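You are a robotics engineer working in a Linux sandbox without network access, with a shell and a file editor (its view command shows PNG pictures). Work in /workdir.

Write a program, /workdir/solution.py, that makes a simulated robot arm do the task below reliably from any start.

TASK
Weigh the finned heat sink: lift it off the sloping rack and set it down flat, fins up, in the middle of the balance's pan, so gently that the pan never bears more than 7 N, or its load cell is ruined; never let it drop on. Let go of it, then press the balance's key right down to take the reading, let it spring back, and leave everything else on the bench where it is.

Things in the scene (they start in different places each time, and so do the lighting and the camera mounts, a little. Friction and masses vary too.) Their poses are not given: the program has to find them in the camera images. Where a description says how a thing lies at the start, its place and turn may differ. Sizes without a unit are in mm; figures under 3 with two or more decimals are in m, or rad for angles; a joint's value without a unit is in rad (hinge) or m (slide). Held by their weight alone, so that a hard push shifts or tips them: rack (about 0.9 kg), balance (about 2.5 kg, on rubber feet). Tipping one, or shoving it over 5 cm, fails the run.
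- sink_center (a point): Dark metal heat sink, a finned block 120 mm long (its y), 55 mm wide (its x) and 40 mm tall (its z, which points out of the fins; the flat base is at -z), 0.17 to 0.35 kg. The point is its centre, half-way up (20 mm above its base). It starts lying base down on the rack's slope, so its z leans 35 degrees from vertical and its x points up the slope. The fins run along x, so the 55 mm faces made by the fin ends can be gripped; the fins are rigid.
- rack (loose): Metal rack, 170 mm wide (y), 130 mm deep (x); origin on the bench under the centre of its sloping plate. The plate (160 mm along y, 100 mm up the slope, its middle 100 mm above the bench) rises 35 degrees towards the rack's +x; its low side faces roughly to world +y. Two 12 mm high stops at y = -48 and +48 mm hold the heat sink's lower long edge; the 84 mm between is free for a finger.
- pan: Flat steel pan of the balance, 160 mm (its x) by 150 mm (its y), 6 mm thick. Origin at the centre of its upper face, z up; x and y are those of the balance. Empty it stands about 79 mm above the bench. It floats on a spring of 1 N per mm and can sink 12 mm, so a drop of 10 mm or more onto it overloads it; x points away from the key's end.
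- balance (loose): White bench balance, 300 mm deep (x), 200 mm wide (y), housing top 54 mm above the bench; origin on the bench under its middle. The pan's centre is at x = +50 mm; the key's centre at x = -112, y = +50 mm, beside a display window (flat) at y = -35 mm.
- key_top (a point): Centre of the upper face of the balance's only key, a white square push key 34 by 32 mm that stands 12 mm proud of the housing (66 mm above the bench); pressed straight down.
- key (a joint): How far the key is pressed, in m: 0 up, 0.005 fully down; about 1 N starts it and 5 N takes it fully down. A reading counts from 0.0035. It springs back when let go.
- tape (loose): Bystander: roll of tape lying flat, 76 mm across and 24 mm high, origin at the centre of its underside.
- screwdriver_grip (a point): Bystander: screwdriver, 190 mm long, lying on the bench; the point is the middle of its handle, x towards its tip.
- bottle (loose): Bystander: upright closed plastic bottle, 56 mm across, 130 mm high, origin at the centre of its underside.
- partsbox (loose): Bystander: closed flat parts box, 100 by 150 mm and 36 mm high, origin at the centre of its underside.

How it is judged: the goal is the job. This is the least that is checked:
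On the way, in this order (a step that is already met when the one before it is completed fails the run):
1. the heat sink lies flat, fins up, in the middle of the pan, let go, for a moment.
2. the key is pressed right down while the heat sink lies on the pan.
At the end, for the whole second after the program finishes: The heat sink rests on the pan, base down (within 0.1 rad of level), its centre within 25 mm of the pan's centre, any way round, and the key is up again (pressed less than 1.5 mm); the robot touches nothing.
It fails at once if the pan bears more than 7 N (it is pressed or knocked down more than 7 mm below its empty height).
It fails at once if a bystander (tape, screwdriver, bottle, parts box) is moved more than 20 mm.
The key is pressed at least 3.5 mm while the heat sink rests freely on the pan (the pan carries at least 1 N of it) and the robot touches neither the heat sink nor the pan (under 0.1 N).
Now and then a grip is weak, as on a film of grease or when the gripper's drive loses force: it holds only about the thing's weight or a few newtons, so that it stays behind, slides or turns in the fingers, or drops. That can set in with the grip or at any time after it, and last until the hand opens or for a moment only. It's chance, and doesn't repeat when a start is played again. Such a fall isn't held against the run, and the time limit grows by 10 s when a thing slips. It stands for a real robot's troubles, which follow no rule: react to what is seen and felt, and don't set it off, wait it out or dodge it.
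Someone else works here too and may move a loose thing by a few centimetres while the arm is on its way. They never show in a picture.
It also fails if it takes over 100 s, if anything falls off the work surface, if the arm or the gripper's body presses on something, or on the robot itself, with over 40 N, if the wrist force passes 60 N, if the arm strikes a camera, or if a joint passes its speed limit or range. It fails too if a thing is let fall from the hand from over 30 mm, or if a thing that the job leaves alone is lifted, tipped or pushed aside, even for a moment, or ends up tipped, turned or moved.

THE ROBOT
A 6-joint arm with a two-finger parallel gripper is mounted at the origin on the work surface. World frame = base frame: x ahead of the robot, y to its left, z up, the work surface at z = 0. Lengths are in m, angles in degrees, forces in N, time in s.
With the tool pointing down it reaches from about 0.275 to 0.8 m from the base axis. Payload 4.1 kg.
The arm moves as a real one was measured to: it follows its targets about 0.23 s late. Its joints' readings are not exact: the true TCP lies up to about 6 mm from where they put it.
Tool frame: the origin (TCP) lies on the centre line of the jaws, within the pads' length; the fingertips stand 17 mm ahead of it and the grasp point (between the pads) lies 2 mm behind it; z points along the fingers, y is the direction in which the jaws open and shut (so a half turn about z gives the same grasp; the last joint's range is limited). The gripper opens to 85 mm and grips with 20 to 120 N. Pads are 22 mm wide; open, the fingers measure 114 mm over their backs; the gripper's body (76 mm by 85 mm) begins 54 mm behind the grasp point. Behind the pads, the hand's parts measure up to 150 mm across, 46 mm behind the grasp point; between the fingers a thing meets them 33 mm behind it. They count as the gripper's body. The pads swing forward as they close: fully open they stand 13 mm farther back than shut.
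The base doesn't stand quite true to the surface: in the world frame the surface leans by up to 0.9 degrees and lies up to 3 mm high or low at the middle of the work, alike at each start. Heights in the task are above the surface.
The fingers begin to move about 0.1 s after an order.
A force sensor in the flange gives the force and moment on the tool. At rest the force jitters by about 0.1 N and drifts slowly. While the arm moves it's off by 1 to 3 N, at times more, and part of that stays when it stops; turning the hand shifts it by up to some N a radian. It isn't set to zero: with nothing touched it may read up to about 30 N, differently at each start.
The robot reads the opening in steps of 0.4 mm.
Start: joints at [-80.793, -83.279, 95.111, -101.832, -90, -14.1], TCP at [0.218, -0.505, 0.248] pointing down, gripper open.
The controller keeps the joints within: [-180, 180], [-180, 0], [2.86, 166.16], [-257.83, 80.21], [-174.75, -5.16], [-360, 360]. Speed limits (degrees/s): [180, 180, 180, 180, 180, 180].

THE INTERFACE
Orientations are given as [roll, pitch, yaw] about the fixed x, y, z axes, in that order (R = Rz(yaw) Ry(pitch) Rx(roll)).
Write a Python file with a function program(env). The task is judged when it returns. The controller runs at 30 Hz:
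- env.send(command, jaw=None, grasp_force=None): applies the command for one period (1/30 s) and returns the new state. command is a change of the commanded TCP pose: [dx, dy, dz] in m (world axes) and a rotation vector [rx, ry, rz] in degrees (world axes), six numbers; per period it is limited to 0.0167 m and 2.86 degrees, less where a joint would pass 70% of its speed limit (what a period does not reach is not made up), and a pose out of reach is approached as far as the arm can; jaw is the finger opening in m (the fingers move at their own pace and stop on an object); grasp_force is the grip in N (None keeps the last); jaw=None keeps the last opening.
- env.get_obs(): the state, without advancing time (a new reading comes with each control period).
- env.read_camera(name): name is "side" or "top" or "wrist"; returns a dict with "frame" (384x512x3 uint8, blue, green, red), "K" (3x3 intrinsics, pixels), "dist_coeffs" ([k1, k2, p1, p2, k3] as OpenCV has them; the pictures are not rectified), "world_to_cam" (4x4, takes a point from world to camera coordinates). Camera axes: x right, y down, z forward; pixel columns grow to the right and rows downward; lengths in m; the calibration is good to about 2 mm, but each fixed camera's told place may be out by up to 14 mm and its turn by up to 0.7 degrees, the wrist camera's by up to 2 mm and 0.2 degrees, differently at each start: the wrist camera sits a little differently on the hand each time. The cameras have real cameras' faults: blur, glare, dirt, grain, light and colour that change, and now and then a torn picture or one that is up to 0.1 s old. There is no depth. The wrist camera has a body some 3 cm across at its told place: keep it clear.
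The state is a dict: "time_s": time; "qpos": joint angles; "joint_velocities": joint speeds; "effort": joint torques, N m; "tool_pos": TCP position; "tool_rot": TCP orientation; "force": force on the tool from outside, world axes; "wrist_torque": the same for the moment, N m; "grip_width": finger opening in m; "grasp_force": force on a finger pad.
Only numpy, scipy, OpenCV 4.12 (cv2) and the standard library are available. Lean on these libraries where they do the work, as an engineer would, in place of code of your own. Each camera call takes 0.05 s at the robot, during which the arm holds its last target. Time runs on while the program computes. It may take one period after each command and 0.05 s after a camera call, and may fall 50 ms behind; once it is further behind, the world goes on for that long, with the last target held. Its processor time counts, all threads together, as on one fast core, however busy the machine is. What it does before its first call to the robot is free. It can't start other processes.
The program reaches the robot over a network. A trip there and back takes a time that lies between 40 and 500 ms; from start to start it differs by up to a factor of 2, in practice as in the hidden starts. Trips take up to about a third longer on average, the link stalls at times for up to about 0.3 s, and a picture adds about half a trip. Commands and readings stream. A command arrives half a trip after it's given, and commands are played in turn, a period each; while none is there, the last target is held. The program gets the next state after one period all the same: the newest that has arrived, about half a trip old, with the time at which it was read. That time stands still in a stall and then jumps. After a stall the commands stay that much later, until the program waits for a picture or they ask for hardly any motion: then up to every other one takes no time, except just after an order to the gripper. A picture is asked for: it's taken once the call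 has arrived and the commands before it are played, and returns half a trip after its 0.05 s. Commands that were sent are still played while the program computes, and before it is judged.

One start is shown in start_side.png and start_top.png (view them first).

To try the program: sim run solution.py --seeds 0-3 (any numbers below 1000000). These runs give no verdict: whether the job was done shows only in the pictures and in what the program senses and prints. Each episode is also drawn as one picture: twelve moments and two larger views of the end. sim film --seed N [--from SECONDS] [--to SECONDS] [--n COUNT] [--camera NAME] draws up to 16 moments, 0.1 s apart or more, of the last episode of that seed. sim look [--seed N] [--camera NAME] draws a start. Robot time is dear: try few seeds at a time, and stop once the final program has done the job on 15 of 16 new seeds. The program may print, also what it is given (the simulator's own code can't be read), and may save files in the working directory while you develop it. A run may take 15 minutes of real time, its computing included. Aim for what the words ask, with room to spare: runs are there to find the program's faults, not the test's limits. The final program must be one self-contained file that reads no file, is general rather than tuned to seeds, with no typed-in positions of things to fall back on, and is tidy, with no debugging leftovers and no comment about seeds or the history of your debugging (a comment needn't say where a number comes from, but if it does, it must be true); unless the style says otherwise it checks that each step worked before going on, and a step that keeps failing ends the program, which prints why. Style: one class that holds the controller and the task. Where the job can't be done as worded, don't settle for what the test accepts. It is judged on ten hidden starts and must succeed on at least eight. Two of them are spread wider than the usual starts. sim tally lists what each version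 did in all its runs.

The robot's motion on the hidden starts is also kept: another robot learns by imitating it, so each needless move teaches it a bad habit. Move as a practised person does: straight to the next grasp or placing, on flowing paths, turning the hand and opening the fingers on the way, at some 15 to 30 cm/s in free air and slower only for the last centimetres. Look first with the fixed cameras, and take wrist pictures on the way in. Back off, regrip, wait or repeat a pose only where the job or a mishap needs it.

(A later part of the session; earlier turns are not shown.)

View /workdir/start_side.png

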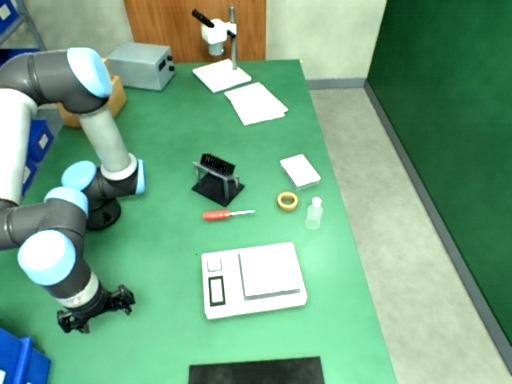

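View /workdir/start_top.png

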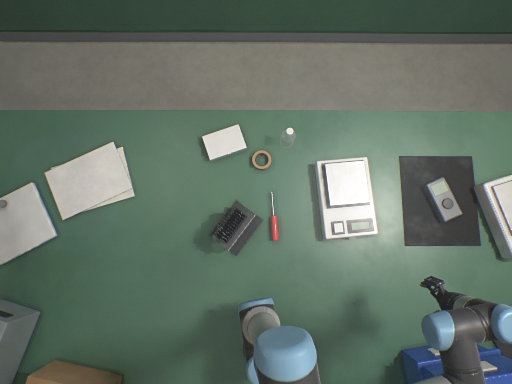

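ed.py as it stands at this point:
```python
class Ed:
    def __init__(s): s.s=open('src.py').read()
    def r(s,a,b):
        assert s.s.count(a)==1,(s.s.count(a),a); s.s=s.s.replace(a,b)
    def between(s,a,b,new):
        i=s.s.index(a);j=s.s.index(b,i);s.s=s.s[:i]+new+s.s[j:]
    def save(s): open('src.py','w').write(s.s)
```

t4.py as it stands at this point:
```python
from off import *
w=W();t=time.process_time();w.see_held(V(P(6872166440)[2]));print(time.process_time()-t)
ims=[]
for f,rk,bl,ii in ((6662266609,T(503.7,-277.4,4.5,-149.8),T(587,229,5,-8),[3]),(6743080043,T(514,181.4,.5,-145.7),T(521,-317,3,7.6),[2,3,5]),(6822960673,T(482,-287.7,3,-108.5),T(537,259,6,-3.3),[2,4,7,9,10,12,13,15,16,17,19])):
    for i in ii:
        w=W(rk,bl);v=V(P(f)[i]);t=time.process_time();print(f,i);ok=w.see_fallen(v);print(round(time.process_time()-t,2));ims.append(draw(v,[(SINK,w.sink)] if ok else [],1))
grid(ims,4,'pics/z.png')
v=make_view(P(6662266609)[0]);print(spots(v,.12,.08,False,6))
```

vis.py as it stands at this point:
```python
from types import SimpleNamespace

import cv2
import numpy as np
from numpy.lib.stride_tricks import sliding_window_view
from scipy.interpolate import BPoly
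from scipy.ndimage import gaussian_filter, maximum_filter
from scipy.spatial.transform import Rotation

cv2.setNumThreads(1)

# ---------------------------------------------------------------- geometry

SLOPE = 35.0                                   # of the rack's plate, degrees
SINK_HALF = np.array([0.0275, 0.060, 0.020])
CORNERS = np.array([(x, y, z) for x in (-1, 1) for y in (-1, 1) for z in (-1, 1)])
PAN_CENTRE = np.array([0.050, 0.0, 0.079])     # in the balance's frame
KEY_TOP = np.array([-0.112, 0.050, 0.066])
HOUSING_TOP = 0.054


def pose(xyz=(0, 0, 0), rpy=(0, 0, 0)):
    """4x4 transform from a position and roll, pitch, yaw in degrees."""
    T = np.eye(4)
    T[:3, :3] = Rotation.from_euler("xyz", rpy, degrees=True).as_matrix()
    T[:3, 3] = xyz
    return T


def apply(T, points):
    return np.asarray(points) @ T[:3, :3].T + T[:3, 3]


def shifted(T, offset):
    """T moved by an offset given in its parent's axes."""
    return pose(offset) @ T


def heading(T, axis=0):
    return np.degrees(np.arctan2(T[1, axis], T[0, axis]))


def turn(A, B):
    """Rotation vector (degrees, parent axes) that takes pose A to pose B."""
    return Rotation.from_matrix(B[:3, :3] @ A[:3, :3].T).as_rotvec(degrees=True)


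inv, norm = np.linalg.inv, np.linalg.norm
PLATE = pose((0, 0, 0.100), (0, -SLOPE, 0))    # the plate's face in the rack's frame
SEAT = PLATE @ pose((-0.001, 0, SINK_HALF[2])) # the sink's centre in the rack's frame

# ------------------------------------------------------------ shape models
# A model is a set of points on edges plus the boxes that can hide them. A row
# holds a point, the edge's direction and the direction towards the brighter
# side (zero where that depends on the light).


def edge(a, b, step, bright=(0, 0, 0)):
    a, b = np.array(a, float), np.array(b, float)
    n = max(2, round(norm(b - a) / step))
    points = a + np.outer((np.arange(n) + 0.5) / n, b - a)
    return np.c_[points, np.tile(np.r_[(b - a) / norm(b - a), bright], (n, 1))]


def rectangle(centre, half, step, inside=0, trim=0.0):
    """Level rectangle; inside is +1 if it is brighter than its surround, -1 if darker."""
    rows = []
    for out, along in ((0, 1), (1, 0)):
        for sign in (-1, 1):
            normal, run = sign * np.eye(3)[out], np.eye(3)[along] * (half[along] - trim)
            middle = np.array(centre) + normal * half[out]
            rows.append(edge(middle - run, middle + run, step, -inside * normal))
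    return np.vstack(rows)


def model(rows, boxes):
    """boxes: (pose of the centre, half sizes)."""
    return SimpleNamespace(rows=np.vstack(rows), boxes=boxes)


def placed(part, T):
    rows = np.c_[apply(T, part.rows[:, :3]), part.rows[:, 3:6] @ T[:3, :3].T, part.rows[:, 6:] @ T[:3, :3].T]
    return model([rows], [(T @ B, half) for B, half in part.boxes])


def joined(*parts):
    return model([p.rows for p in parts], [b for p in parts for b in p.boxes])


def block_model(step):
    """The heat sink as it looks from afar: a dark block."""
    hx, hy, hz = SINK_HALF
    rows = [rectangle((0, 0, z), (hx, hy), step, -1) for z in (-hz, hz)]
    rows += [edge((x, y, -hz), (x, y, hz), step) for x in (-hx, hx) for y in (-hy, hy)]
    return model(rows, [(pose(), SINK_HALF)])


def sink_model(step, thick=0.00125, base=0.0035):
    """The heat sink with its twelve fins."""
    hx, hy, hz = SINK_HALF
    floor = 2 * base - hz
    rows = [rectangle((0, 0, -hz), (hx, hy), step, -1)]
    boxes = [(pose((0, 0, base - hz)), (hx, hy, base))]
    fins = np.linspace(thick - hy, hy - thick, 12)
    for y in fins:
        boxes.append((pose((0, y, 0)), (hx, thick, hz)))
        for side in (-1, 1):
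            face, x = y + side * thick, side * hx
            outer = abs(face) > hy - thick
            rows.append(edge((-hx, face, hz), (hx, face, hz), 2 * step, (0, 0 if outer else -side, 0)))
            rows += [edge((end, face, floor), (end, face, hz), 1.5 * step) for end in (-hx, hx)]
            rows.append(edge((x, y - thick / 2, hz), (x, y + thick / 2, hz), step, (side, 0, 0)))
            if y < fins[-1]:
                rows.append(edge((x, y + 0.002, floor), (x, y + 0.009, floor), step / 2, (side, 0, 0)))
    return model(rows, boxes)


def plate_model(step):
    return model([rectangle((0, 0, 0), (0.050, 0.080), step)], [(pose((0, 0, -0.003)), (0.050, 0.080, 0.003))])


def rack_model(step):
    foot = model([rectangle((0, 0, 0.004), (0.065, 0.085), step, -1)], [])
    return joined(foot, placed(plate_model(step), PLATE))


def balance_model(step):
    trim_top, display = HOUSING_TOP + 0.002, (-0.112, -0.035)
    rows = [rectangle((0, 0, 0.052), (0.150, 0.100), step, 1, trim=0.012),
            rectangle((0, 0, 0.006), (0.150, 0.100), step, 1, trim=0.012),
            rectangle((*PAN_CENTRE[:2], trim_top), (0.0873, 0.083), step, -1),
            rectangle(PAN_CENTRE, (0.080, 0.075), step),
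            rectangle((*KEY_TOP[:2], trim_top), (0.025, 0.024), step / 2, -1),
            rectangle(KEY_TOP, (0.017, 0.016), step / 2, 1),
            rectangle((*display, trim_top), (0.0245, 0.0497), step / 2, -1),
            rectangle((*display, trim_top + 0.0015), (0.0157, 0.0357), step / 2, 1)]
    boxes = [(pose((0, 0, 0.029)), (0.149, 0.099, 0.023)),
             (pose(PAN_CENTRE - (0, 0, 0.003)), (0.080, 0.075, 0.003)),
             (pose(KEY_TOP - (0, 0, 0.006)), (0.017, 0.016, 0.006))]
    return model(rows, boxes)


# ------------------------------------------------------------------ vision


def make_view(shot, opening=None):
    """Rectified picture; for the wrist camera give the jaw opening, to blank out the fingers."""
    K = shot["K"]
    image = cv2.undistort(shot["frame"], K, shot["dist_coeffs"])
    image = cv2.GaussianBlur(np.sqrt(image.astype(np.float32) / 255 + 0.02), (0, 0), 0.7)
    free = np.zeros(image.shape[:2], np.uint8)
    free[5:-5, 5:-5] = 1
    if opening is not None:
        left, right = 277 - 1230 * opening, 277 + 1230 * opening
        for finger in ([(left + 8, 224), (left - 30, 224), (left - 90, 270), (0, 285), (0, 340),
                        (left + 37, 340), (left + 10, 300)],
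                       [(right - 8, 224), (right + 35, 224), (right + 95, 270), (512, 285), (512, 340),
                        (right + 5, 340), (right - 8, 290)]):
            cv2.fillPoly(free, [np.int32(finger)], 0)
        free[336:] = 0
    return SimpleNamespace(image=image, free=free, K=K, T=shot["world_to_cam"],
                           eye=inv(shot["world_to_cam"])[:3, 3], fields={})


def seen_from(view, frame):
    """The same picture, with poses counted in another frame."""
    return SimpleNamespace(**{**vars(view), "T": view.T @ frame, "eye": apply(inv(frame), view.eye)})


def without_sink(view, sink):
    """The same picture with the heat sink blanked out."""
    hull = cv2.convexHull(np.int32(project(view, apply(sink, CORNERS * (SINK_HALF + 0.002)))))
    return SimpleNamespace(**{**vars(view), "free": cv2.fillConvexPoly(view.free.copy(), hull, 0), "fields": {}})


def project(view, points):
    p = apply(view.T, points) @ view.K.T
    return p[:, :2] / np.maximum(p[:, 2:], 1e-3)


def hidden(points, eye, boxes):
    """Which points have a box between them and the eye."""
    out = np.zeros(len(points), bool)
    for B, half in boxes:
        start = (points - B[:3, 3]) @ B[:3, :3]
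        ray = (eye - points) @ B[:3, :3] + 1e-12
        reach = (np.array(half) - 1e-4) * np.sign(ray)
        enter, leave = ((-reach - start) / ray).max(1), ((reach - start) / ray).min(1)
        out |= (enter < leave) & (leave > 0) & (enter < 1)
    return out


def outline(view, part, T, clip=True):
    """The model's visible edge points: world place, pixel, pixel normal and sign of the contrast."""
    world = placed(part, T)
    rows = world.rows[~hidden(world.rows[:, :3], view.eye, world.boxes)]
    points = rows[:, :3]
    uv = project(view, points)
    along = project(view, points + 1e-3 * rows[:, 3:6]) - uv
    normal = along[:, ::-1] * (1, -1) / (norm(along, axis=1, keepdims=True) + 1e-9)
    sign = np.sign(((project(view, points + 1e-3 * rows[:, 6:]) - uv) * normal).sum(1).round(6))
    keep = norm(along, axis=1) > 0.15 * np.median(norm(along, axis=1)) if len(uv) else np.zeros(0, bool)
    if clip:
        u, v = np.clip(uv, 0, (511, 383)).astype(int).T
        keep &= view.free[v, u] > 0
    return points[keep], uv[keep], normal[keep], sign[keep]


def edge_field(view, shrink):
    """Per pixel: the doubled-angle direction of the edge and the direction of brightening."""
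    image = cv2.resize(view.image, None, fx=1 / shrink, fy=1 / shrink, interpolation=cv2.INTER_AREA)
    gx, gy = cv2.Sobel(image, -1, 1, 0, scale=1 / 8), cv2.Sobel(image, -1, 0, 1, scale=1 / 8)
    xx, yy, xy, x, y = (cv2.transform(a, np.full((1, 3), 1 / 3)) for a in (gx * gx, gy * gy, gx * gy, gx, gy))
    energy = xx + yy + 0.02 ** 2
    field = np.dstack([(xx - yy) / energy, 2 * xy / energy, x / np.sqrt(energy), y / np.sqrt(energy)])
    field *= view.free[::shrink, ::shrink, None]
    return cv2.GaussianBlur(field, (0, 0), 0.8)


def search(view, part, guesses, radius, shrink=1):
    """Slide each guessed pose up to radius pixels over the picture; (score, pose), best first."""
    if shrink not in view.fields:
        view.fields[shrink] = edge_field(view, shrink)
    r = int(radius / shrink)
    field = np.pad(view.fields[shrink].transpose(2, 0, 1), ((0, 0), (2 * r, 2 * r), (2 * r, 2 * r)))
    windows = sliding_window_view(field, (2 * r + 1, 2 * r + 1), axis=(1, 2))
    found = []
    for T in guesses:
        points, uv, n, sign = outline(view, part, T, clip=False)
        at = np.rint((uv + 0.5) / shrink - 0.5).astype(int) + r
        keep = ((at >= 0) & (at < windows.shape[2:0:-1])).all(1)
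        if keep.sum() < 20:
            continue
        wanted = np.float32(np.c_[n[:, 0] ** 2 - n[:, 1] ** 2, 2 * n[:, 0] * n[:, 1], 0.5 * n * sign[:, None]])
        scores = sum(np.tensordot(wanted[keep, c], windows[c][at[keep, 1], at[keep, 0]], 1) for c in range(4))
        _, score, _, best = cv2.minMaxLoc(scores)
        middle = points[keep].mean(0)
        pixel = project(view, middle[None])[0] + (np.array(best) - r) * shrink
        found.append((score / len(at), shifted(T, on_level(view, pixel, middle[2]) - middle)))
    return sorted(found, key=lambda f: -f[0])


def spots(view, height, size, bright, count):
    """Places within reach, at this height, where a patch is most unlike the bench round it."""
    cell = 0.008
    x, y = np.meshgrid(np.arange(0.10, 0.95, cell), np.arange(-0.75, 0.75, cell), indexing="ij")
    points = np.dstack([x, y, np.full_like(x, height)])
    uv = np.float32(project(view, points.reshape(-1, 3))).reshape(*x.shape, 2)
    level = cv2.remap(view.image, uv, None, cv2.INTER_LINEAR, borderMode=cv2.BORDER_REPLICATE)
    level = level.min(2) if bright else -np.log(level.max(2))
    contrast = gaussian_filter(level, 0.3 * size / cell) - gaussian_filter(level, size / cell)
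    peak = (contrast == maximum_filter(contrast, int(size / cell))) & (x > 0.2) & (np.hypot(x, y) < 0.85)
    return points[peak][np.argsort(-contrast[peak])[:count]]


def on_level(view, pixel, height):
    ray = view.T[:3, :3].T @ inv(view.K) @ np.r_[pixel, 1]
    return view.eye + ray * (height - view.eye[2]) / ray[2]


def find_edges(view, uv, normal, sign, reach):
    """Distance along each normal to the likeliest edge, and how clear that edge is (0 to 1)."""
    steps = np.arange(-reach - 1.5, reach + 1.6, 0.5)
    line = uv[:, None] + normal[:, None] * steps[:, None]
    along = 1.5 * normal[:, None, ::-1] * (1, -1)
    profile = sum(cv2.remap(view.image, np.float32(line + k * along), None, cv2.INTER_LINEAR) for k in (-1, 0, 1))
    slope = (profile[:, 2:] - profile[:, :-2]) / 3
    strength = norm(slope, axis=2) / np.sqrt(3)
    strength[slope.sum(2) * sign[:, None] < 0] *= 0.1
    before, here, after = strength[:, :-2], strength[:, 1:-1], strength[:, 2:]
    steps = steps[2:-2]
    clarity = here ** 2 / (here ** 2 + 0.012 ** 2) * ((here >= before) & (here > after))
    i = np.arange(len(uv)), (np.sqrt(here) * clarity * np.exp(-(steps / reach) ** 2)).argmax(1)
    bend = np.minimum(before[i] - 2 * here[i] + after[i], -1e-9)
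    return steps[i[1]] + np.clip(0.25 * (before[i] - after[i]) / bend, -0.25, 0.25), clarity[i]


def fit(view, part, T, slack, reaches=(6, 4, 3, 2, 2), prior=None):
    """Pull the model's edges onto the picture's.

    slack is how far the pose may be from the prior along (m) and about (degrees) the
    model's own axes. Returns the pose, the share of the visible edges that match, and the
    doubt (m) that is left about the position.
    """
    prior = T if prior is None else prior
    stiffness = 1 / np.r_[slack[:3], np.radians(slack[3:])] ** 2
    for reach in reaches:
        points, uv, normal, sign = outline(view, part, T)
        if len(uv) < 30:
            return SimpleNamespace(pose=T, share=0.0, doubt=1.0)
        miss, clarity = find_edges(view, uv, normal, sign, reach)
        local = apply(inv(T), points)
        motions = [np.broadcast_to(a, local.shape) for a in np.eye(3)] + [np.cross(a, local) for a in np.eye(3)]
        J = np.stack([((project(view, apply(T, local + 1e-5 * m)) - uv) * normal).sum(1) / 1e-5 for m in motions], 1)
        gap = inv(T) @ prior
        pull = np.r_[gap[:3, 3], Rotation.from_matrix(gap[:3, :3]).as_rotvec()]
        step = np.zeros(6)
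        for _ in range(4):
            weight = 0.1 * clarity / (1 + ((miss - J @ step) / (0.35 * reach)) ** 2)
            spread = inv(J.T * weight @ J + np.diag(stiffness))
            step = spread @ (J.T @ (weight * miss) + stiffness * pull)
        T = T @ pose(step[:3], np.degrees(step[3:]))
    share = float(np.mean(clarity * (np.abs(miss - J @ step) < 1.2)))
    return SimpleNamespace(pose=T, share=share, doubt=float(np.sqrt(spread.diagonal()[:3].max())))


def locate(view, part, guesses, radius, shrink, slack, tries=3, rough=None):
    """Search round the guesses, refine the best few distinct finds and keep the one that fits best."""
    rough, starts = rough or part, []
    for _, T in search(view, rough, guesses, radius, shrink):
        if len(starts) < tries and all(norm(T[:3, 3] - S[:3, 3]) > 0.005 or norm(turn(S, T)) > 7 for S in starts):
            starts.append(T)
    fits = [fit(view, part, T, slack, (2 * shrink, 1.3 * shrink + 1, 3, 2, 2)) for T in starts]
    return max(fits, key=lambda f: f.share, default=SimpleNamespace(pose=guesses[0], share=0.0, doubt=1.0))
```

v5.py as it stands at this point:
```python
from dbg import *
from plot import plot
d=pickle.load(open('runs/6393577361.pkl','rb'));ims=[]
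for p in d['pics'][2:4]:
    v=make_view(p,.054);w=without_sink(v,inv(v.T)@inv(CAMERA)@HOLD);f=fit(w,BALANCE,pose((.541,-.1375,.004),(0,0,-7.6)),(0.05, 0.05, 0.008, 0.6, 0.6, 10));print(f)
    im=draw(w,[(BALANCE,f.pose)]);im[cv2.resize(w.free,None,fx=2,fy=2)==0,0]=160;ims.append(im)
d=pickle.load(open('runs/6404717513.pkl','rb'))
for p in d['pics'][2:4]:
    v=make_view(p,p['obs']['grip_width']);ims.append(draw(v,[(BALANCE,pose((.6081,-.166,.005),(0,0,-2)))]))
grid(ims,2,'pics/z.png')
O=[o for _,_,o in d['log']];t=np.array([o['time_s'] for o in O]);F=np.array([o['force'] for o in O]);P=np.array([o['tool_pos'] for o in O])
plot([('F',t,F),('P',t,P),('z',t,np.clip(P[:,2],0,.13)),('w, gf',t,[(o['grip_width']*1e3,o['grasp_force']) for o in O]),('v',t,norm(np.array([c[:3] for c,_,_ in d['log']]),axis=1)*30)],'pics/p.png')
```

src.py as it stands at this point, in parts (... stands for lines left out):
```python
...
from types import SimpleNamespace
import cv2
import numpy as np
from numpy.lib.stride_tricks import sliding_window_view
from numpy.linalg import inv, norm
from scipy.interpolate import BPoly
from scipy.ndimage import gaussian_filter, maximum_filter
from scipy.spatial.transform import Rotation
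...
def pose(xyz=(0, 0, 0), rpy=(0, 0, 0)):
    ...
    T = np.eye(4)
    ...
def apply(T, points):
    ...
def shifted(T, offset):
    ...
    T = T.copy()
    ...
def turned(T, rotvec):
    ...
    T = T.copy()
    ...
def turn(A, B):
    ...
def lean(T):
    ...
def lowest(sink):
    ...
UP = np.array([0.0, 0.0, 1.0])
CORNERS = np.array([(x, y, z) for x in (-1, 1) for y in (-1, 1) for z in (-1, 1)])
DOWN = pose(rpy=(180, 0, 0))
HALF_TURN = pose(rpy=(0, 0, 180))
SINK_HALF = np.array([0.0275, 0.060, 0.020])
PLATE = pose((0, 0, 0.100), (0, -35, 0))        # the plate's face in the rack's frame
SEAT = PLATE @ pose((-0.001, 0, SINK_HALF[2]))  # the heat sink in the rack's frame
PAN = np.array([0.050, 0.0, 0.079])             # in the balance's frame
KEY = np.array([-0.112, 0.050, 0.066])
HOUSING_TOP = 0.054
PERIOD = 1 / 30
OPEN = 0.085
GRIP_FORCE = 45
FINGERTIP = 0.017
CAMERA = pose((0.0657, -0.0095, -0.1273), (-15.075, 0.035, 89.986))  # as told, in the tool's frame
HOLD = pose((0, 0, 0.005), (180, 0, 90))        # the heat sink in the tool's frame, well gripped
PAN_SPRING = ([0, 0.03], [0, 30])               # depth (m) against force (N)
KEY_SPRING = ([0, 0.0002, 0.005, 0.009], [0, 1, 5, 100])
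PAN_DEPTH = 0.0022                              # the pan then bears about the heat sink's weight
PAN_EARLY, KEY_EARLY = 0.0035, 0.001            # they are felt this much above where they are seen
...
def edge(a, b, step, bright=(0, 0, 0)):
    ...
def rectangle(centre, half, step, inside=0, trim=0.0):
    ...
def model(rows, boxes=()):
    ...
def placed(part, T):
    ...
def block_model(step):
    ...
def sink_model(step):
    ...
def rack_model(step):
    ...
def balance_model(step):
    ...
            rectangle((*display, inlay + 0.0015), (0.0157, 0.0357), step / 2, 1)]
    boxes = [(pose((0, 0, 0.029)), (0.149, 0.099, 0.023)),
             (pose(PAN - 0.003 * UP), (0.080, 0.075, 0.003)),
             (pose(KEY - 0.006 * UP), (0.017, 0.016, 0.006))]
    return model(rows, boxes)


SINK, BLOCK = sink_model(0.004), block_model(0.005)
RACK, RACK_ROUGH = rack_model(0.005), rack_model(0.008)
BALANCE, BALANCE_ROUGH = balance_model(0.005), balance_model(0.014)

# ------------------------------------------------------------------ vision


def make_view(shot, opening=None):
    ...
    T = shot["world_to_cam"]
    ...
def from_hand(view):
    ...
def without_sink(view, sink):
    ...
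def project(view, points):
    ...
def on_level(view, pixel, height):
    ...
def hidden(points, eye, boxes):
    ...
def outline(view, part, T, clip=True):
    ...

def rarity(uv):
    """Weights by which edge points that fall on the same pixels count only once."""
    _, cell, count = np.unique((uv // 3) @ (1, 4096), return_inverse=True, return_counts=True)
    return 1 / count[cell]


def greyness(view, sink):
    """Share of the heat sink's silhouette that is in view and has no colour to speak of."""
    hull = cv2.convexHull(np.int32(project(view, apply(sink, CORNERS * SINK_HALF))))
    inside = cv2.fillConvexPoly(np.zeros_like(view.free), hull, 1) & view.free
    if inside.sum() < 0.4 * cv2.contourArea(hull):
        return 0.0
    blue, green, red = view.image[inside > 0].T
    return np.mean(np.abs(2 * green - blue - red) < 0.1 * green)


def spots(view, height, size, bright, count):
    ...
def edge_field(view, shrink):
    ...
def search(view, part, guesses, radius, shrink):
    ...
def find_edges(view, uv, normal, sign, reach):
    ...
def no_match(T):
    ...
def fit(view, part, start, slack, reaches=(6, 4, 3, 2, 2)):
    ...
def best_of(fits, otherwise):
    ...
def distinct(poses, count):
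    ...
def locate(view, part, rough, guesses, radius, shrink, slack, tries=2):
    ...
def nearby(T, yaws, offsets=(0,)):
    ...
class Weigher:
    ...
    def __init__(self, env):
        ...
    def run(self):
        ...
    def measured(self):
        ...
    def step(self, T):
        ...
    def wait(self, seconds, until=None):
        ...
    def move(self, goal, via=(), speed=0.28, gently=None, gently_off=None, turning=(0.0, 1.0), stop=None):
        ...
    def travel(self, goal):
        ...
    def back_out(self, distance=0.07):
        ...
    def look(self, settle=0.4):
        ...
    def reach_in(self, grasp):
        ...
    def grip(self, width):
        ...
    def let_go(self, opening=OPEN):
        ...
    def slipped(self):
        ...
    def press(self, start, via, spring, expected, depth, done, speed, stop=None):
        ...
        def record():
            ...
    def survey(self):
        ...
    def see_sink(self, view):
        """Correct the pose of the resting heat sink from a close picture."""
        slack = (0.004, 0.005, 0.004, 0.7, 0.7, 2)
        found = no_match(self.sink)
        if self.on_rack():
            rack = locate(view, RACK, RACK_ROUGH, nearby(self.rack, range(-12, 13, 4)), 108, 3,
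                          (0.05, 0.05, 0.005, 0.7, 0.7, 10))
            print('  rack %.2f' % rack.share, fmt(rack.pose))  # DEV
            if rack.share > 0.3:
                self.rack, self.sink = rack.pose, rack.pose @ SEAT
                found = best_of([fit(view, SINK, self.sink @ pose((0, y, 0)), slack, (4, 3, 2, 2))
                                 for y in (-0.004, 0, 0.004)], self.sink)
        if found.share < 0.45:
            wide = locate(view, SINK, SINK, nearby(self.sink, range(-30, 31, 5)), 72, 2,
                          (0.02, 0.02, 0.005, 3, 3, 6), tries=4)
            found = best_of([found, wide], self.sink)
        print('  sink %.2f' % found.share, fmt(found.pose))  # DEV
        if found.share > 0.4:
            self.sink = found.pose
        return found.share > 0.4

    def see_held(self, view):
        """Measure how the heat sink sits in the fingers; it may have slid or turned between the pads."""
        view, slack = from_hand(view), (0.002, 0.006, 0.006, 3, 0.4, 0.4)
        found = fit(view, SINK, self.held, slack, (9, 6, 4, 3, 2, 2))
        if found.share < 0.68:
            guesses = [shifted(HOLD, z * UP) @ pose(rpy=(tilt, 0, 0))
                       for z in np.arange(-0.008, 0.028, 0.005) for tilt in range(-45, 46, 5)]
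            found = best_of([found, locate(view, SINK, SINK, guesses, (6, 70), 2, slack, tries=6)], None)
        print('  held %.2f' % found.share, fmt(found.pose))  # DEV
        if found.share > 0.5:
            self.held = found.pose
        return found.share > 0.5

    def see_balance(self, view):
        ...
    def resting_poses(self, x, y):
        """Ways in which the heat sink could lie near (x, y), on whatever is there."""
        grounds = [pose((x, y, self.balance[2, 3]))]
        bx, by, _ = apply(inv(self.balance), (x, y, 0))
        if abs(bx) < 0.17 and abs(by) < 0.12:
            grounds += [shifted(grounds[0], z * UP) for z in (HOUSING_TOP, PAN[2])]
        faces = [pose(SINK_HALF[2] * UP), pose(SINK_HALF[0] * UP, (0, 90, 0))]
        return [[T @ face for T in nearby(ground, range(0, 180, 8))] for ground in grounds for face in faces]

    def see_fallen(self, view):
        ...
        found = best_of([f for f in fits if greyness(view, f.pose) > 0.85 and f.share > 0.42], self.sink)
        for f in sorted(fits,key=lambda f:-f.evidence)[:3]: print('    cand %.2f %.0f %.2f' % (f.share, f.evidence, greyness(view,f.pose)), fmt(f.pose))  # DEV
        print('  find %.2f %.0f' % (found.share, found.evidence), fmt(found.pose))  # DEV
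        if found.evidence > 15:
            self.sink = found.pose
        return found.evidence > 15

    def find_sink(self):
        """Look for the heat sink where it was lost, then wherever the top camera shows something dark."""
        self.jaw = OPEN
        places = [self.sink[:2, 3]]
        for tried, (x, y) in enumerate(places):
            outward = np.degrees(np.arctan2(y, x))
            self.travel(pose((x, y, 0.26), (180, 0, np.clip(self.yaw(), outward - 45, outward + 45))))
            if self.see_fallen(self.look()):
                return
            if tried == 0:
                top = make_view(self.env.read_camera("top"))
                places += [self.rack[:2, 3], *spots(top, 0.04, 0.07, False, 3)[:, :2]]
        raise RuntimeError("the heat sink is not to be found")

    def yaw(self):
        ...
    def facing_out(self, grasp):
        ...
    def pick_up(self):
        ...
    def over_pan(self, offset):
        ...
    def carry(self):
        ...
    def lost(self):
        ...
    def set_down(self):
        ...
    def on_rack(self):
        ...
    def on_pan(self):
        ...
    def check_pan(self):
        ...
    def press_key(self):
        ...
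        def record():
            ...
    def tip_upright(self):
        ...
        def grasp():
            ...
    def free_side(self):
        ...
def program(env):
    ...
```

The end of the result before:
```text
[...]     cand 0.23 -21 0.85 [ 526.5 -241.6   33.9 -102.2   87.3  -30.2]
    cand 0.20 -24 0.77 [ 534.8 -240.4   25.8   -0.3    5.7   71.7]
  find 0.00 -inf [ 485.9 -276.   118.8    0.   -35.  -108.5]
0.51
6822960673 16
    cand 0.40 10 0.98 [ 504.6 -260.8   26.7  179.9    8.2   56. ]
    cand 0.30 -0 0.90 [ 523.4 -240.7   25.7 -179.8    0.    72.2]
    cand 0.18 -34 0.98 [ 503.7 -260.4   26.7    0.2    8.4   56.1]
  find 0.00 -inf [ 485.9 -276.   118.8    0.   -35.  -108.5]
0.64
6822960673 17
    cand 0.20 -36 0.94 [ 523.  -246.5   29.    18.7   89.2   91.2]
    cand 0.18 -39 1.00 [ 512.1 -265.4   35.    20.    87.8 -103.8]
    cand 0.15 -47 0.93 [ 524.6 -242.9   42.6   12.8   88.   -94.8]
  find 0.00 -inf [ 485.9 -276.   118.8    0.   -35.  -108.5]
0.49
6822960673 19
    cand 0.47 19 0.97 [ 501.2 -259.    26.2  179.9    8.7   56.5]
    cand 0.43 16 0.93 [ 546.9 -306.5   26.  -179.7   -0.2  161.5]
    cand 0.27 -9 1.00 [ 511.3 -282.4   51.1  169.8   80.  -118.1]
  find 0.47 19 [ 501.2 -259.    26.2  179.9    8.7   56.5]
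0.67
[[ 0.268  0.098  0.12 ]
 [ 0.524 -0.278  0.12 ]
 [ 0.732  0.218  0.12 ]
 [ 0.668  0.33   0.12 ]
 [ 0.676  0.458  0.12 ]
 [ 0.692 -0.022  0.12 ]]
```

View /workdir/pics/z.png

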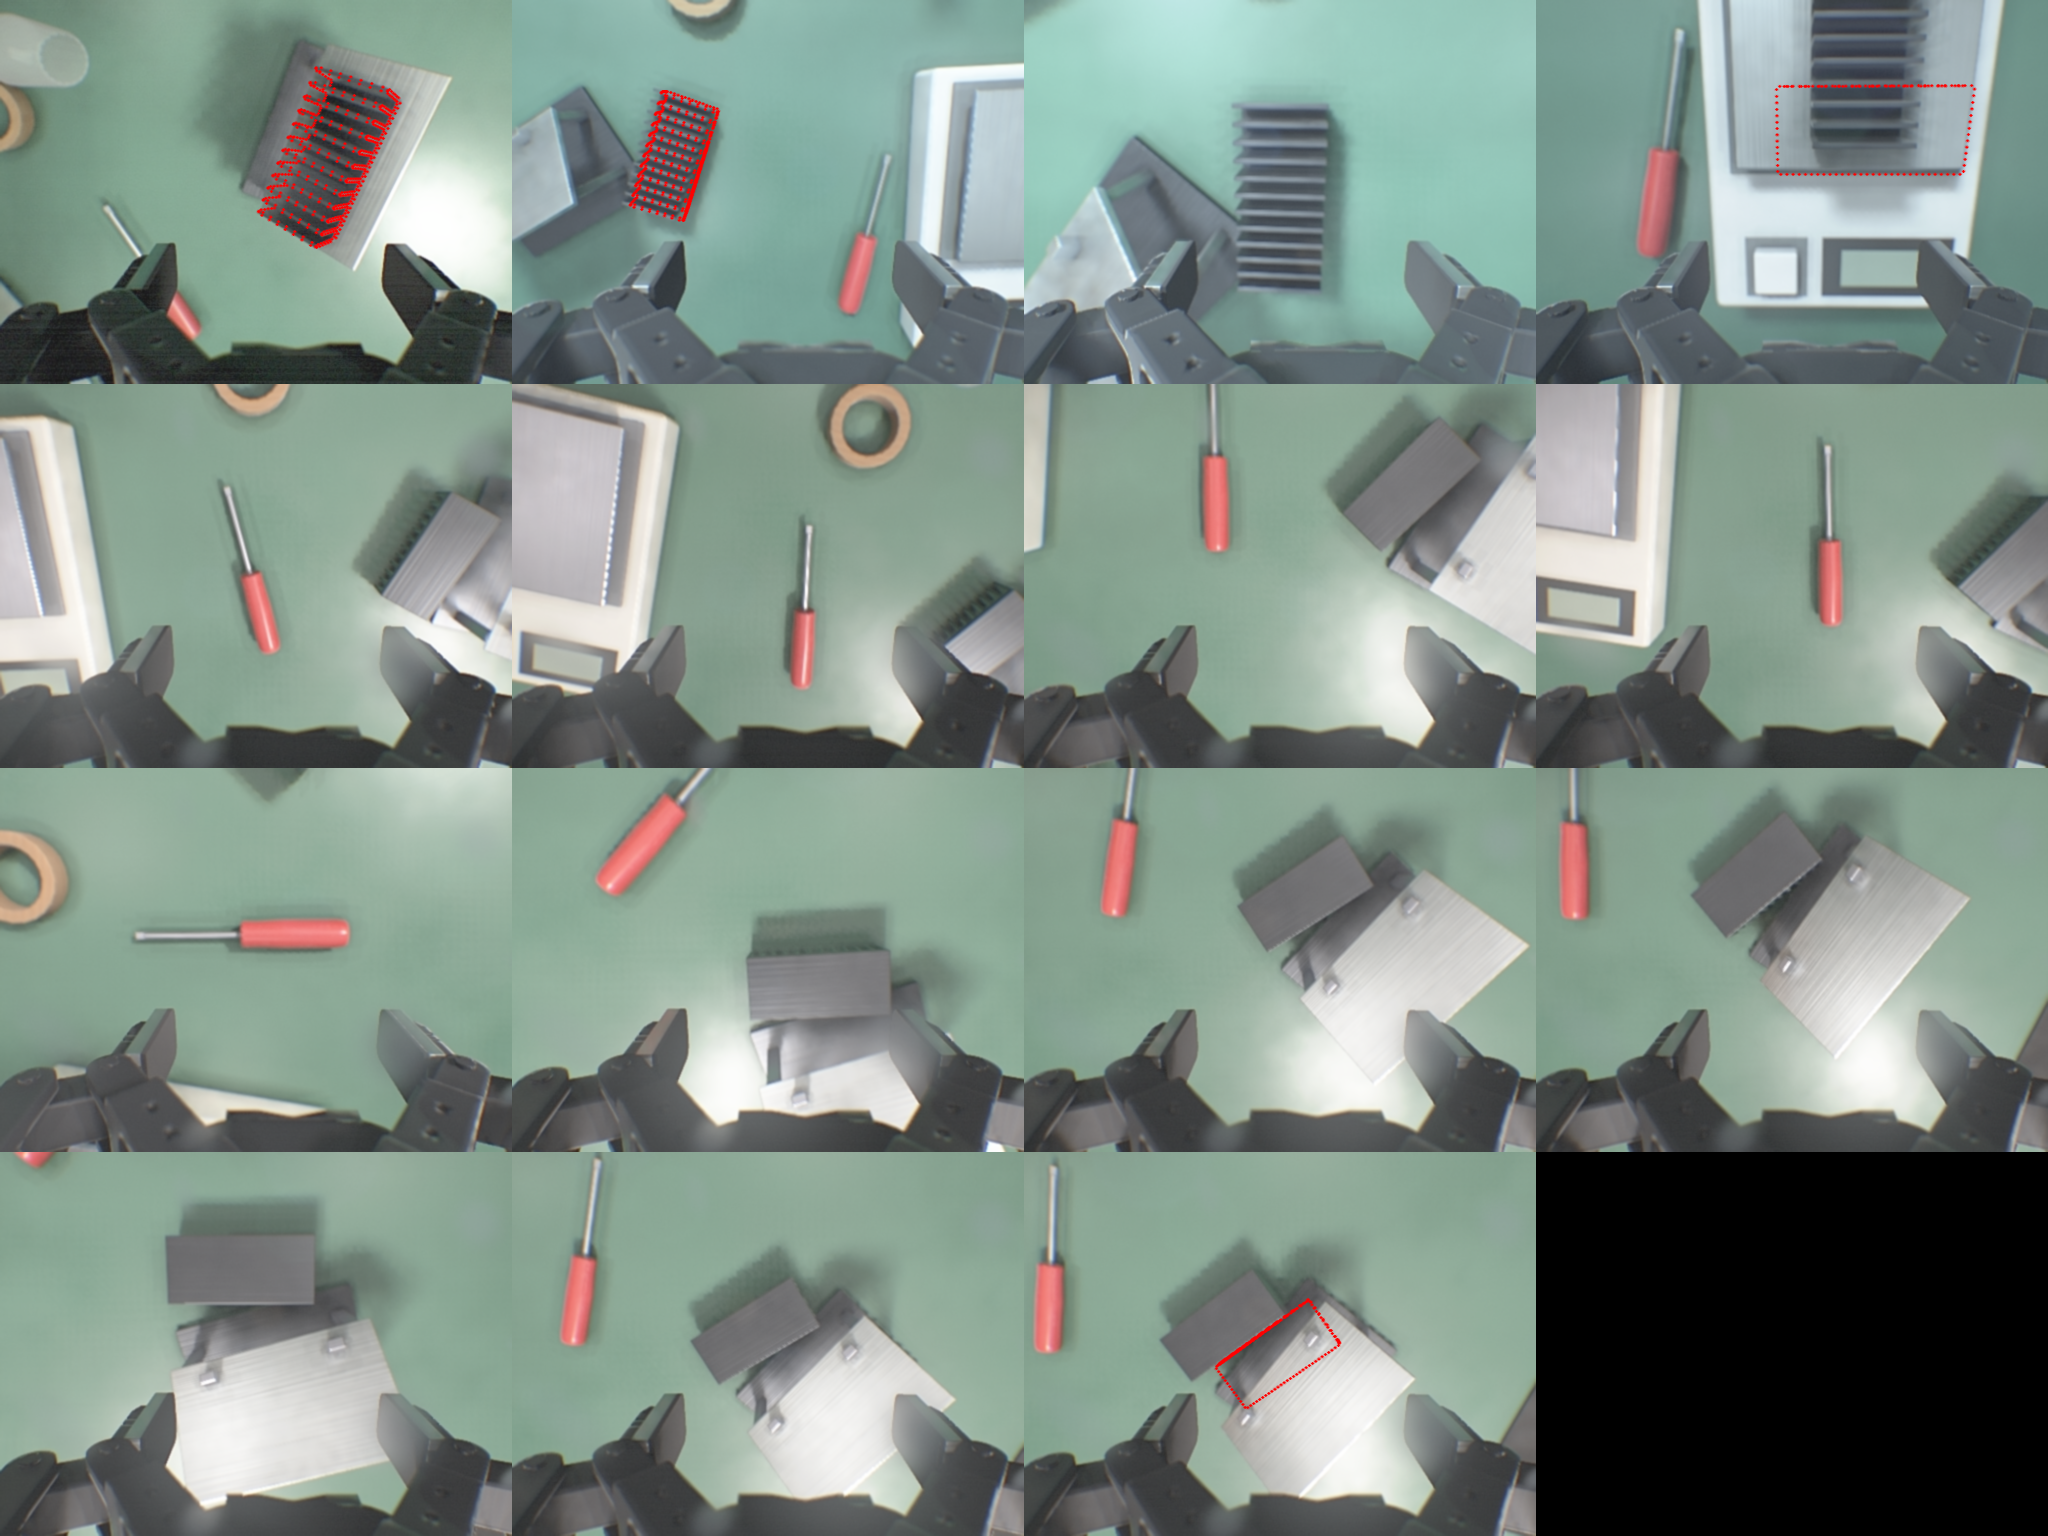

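```bash
cd /workdir; python3 - <<'E'
from ed import Ed
e=Ed()
e.between("def without_sink","def project",'''def silhouette(view, T, half):
    return cv2.convexHull(np.int32(project(view, apply(T, CORNERS * half))))


def without(view, T, half=SINK_HALF + 0.002):
    """The same picture with a box, by default the heat sink, blanked out."""
    free = cv2.fillConvexPoly(view.free.copy(), silhouette(view, T, half), 0)
    return SimpleNamespace(**{**vars(view), "free": free})


''')
e.s=e.s.replace("without_sink(","without(")
e.between("def greyness","def spots",'''def looks_grey(view, sink):
    """Whether the heat sink's silhouette is mostly in view and far less coloured than the bench."""
    hull = silhouette(view, sink, SINK_HALF)
    inside = cv2.fillConvexPoly(np.zeros_like(view.free), hull, 1)[::2, ::2] & view.free[::2, ::2]
    if 4 * inside.sum() < 0.5 * cv2.contourArea(hull):
        return False
    blue, green, red = np.moveaxis(view.image[::2, ::2], 2, 0)
    colour = np.abs(2 - (blue + red) / green)
    return np.mean(colour[inside > 0] < max(0.1, 0.6 * np.percentile(colour, 80))) > 0.75


''')
e.r("SINK, BLOCK = sink_model(0.004), block_model(0.005)","SINK, SINK_ROUGH = sink_model(0.004), sink_model(0.007)")
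e.between("        faces = [pose(SINK_HALF[2] * UP)","    def find_sink",'''        faces = [pose(SINK_HALF[0 if tip % 180 else 2] * UP, (0, tip, 0)) for tip in (0, 90, 180, 270)]
        return [[T @ face for T in nearby(ground, range(0, 180, 8))] for ground in grounds for face in faces]

    def see_fallen(self, view):
        """Find the heat sink anywhere in a wrist picture, on the rack or on any of its long faces."""
        slack = (0.02, 0.02, 0.006, 4, 4, 8)
        fits = [locate(view, SINK, SINK_ROUGH, nearby(self.rack @ SEAT, range(-40, 41, 5)), 40, 2, slack)]
        if fits[0].share < 0.55:
            bench = without(view, self.rack @ PLATE, (0.054, 0.084, 0.003))
            for spot in spots(bench, 0.04, 0.07, False, 2):
                for guesses in self.resting_poses(*spot[:2]):
                    starts = distinct(search(bench, SINK_ROUGH, guesses, 48, 2), 2)
                    fits += [fit(bench, SINK, T, slack) for T in starts if looks_grey(bench, T)]
        found = best_of([f for f in fits if f.share > 0.45 and looks_grey(view, f.pose)], self.sink)
        for f in sorted(fits,key=lambda f:-f.evidence)[:3]: print('    cand %.2f %.0f %.2f' % (f.share, f.evidence, looks_grey(view,f.pose)), fmt(f.pose))  # DEV
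        print('  find %.2f %.0f' % (found.share, found.evidence), fmt(found.pose))  # DEV
        if found.evidence > 20:
            self.sink = found.pose
        return found.evidence > 20

''')
e.r("locate(view, SINK, SINK, nearby","locate(view, SINK, SINK_ROUGH, nearby")
e.r("locate(view, SINK, SINK, guesses","locate(view, SINK, SINK_ROUGH, guesses")
e.save()
E
cat >> t4.py <<'E'
v=from_hand(V(P(6872166440)[2]));H=inv(pose((0.008,0,-0.010),(0,22,0)))@HOLD;print(fmt(H))
ims=[]
for a in (-4,0,4):
    f=fit(v,SINK,H@pose(rpy=(a,0,0)),(0.002, 0.006, 0.006, 3, 0.4, 0.4));print(f.share,f.evidence,fmt(f.pose))
E
OMP_NUM_THREADS=1 python3 t4.py
```

View /workdir/pics/z.png

```text
  held 0.74 [-12.7  -0.2  11.1 161.4  -0.   90. ]
0.8273823139999998
6662266609 3
    cand 0.65 152 1.00 [ 512.3 -265.7  122.1    1.   -36.  -151. ]
  find 0.65 152 [ 512.3 -265.7  122.1    1.   -36.  -151. ]
0.13
6743080043 2
    cand 0.57 75 1.00 [551.3  39.4  26.5   2.3  -5.4  75.1]
    cand 0.51 69 1.00 [554.   35.   27.6 -44.1 -87.6 119. ]
    cand 0.53 57 1.00 [511.8  56.9  26.8   0.7  -2.9  75. ]
  find 0.57 75 [551.3  39.4  26.5   2.3  -5.4  75.1]
0.97
6743080043 3
    cand 0.36 17 1.00 [546.6  46.7  22.7  -5.8  -0.1  73.8]
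    cand 0.31 3 1.00 [ 549.9   57.7   28.3 -150.9  -88.4 -136.3]
    cand 0.25 -5 0.00 [ 559.5   31.8   22.3 -178.8   -0.7 -100.8]
  find 0.00 -inf [ 524.2  188.3  116.3    0.   -35.  -145.7]
0.92
6743080043 5
    cand 0.55 68 1.00 [ 548.9 -313.3  105.1   -0.     0.9   97.8]
    cand 0.66 31 1.00 [ 556.2 -312.1  104.9 -179.5   -2.3  -81.2]
    cand 0.58 30 1.00 [ 517.4 -330.    68.4 -179.4    0.5 -172.2]
  find 0.55 68 [ 548.9 -313.3  105.1   -0.     0.9   97.8]
1.87
6822960673 2
    cand 0.17 -5 0.00 [ 451.3 -251.   120.4  -25.   -25.4  -60.9]
  find 0.00 -inf [ 485.9 -276.   118.8    0.   -35.  -108.5]
0.73
6822960673 4
    cand 0.00 -inf 0.00 [ 520.9 -224.9  118.8   19.3  -29.8 -143.7]
  find 0.00 -inf [ 485.9 -276.   118.8    0.   -35.  -108.5]
0.72
6822960673 7
    cand 0.38 8 1.00 [ 476.3 -191.6   25.7 -179.9   -2.9  -34.7]
    cand 0.28 -3 1.00 [ 476.5 -245.6   35.4   -4.8  -87.4   61.2]
    cand 0.19 -22 1.00 [ 478.9 -243.4   33.5  -91.9  -89.6  141.6]
  find 0.00 -inf [ 485.9 -276.   118.8    0.   -35.  -108.5]
1.02
6822960673 9
    cand 0.00 -inf 0.00 [ 483.8 -238.9  118.8   13.5  -32.6 -132.5]
  find 0.00 -inf [ 485.9 -276.   118.8    0.   -35.  -108.5]
0.69
6822960673 10
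    cand 0.00 -inf 0.00 [ 485.9 -276.   118.8   24.2  -26.1 -154.2]
  find 0.00 -inf [ 485.9 -276.   118.8    0.   -35.  -108.5]
0.67
6822960673 12
    cand 0.08 -18 0.00 [ 464.6 -255.2  118.1   -4.5  -34.2 -100.6]
  find 0.00 -inf [ 485.9 -276.   118.8    0.   -35.  -108.5]
0.72
6822960673 13
    cand 0.32 3 1.00 [ 488.8 -246.    35.7  -54.2  -88.2  111.1]
    cand 0.31 1 1.00 [ 509.8 -258.9   38.9  -24.6  -88.3   81.2]
    cand 0.20 -14 1.00 [ 480.9 -247.5   33.1  -41.   -88.5  105.3]
  find 0.00 -inf [ 485.9 -276.   118.8    0.   -35.  -108.5]
0.79
6822960673 15
    cand 0.50 18 1.00 [ 513.3 -192.4   26.5  179.9   -0.4 -123.4]
    cand 0.26 -7 1.00 [ 490.9 -238.8   30.    11.9  -87.4   44.5]
    cand 0.17 -34 1.00 [ 506.7 -207.    29.  -118.5   84.7  -63.5]
  find 0.50 18 [ 513.3 -192.4   26.5  179.9   -0.4 -123.4]
0.76
6822960673 16
    cand 0.69 22 1.00 [ 499.1 -257.3   25.9  180.    -8.3 -123.8]
    cand 0.62 20 1.00 [ 483.  -246.    25.7  179.4   -7.3 -124.1]
    cand 0.32 4 1.00 [ 479.2 -244.1   26.     0.1    8.6   56.1]
  find 0.69 22 [ 499.1 -257.3   25.9  180.    -8.3 -123.8]
0.86
6822960673 17
    cand 0.26 -7 1.00 [ 478.3 -242.2   32.8   18.6  -85.2   37.4]
    cand 0.16 -18 1.00 [ 543.6 -227.    26.1  179.7   -0.4 -123.4]
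    cand 0.08 -64 1.00 [ 515.1 -278.2  117.4    3.8  -34.9 -114.6]
  find 0.00 -inf [ 485.9 -276.   118.8    0.   -35.  -108.5]
0.74
6822960673 19
    cand 0.33 4 1.00 [ 487.6 -244.3   34.7   93.   -88.8  -36.8]
    cand 0.27 -4 1.00 [ 532.9 -272.3   42.1   78.6  -88.   -22. ]
    cand 0.12 -68 1.00 [ 523.1 -284.6  115.9   -0.5  -33.2 -108. ]
  find 0.00 -inf [ 485.9 -276.   118.8    0.   -35.  -108.5]
0.73
[[ 0.268  0.098  0.12 ]
 [ 0.524 -0.278  0.12 ]
 [ 0.732  0.218  0.12 ]
 [ 0.668  0.33   0.12 ]
 [ 0.676  0.458  0.12 ]
 [ 0.692 -0.022  0.12 ]]
[-13.    0.   10.9 158.   -0.   90. ]
0.7531630937578397 74.31874737628573 [-12.9  -0.2   9.1 158.   -0.   89.9]
0.7928405292894585 81.31868733276065 [-12.8  -0.3   9.6 159.   -0.   90. ]
0.7829036258894044 77.7474837681941 [-12.7  -0.3  10.1 159.9  -0.   90. ]
```

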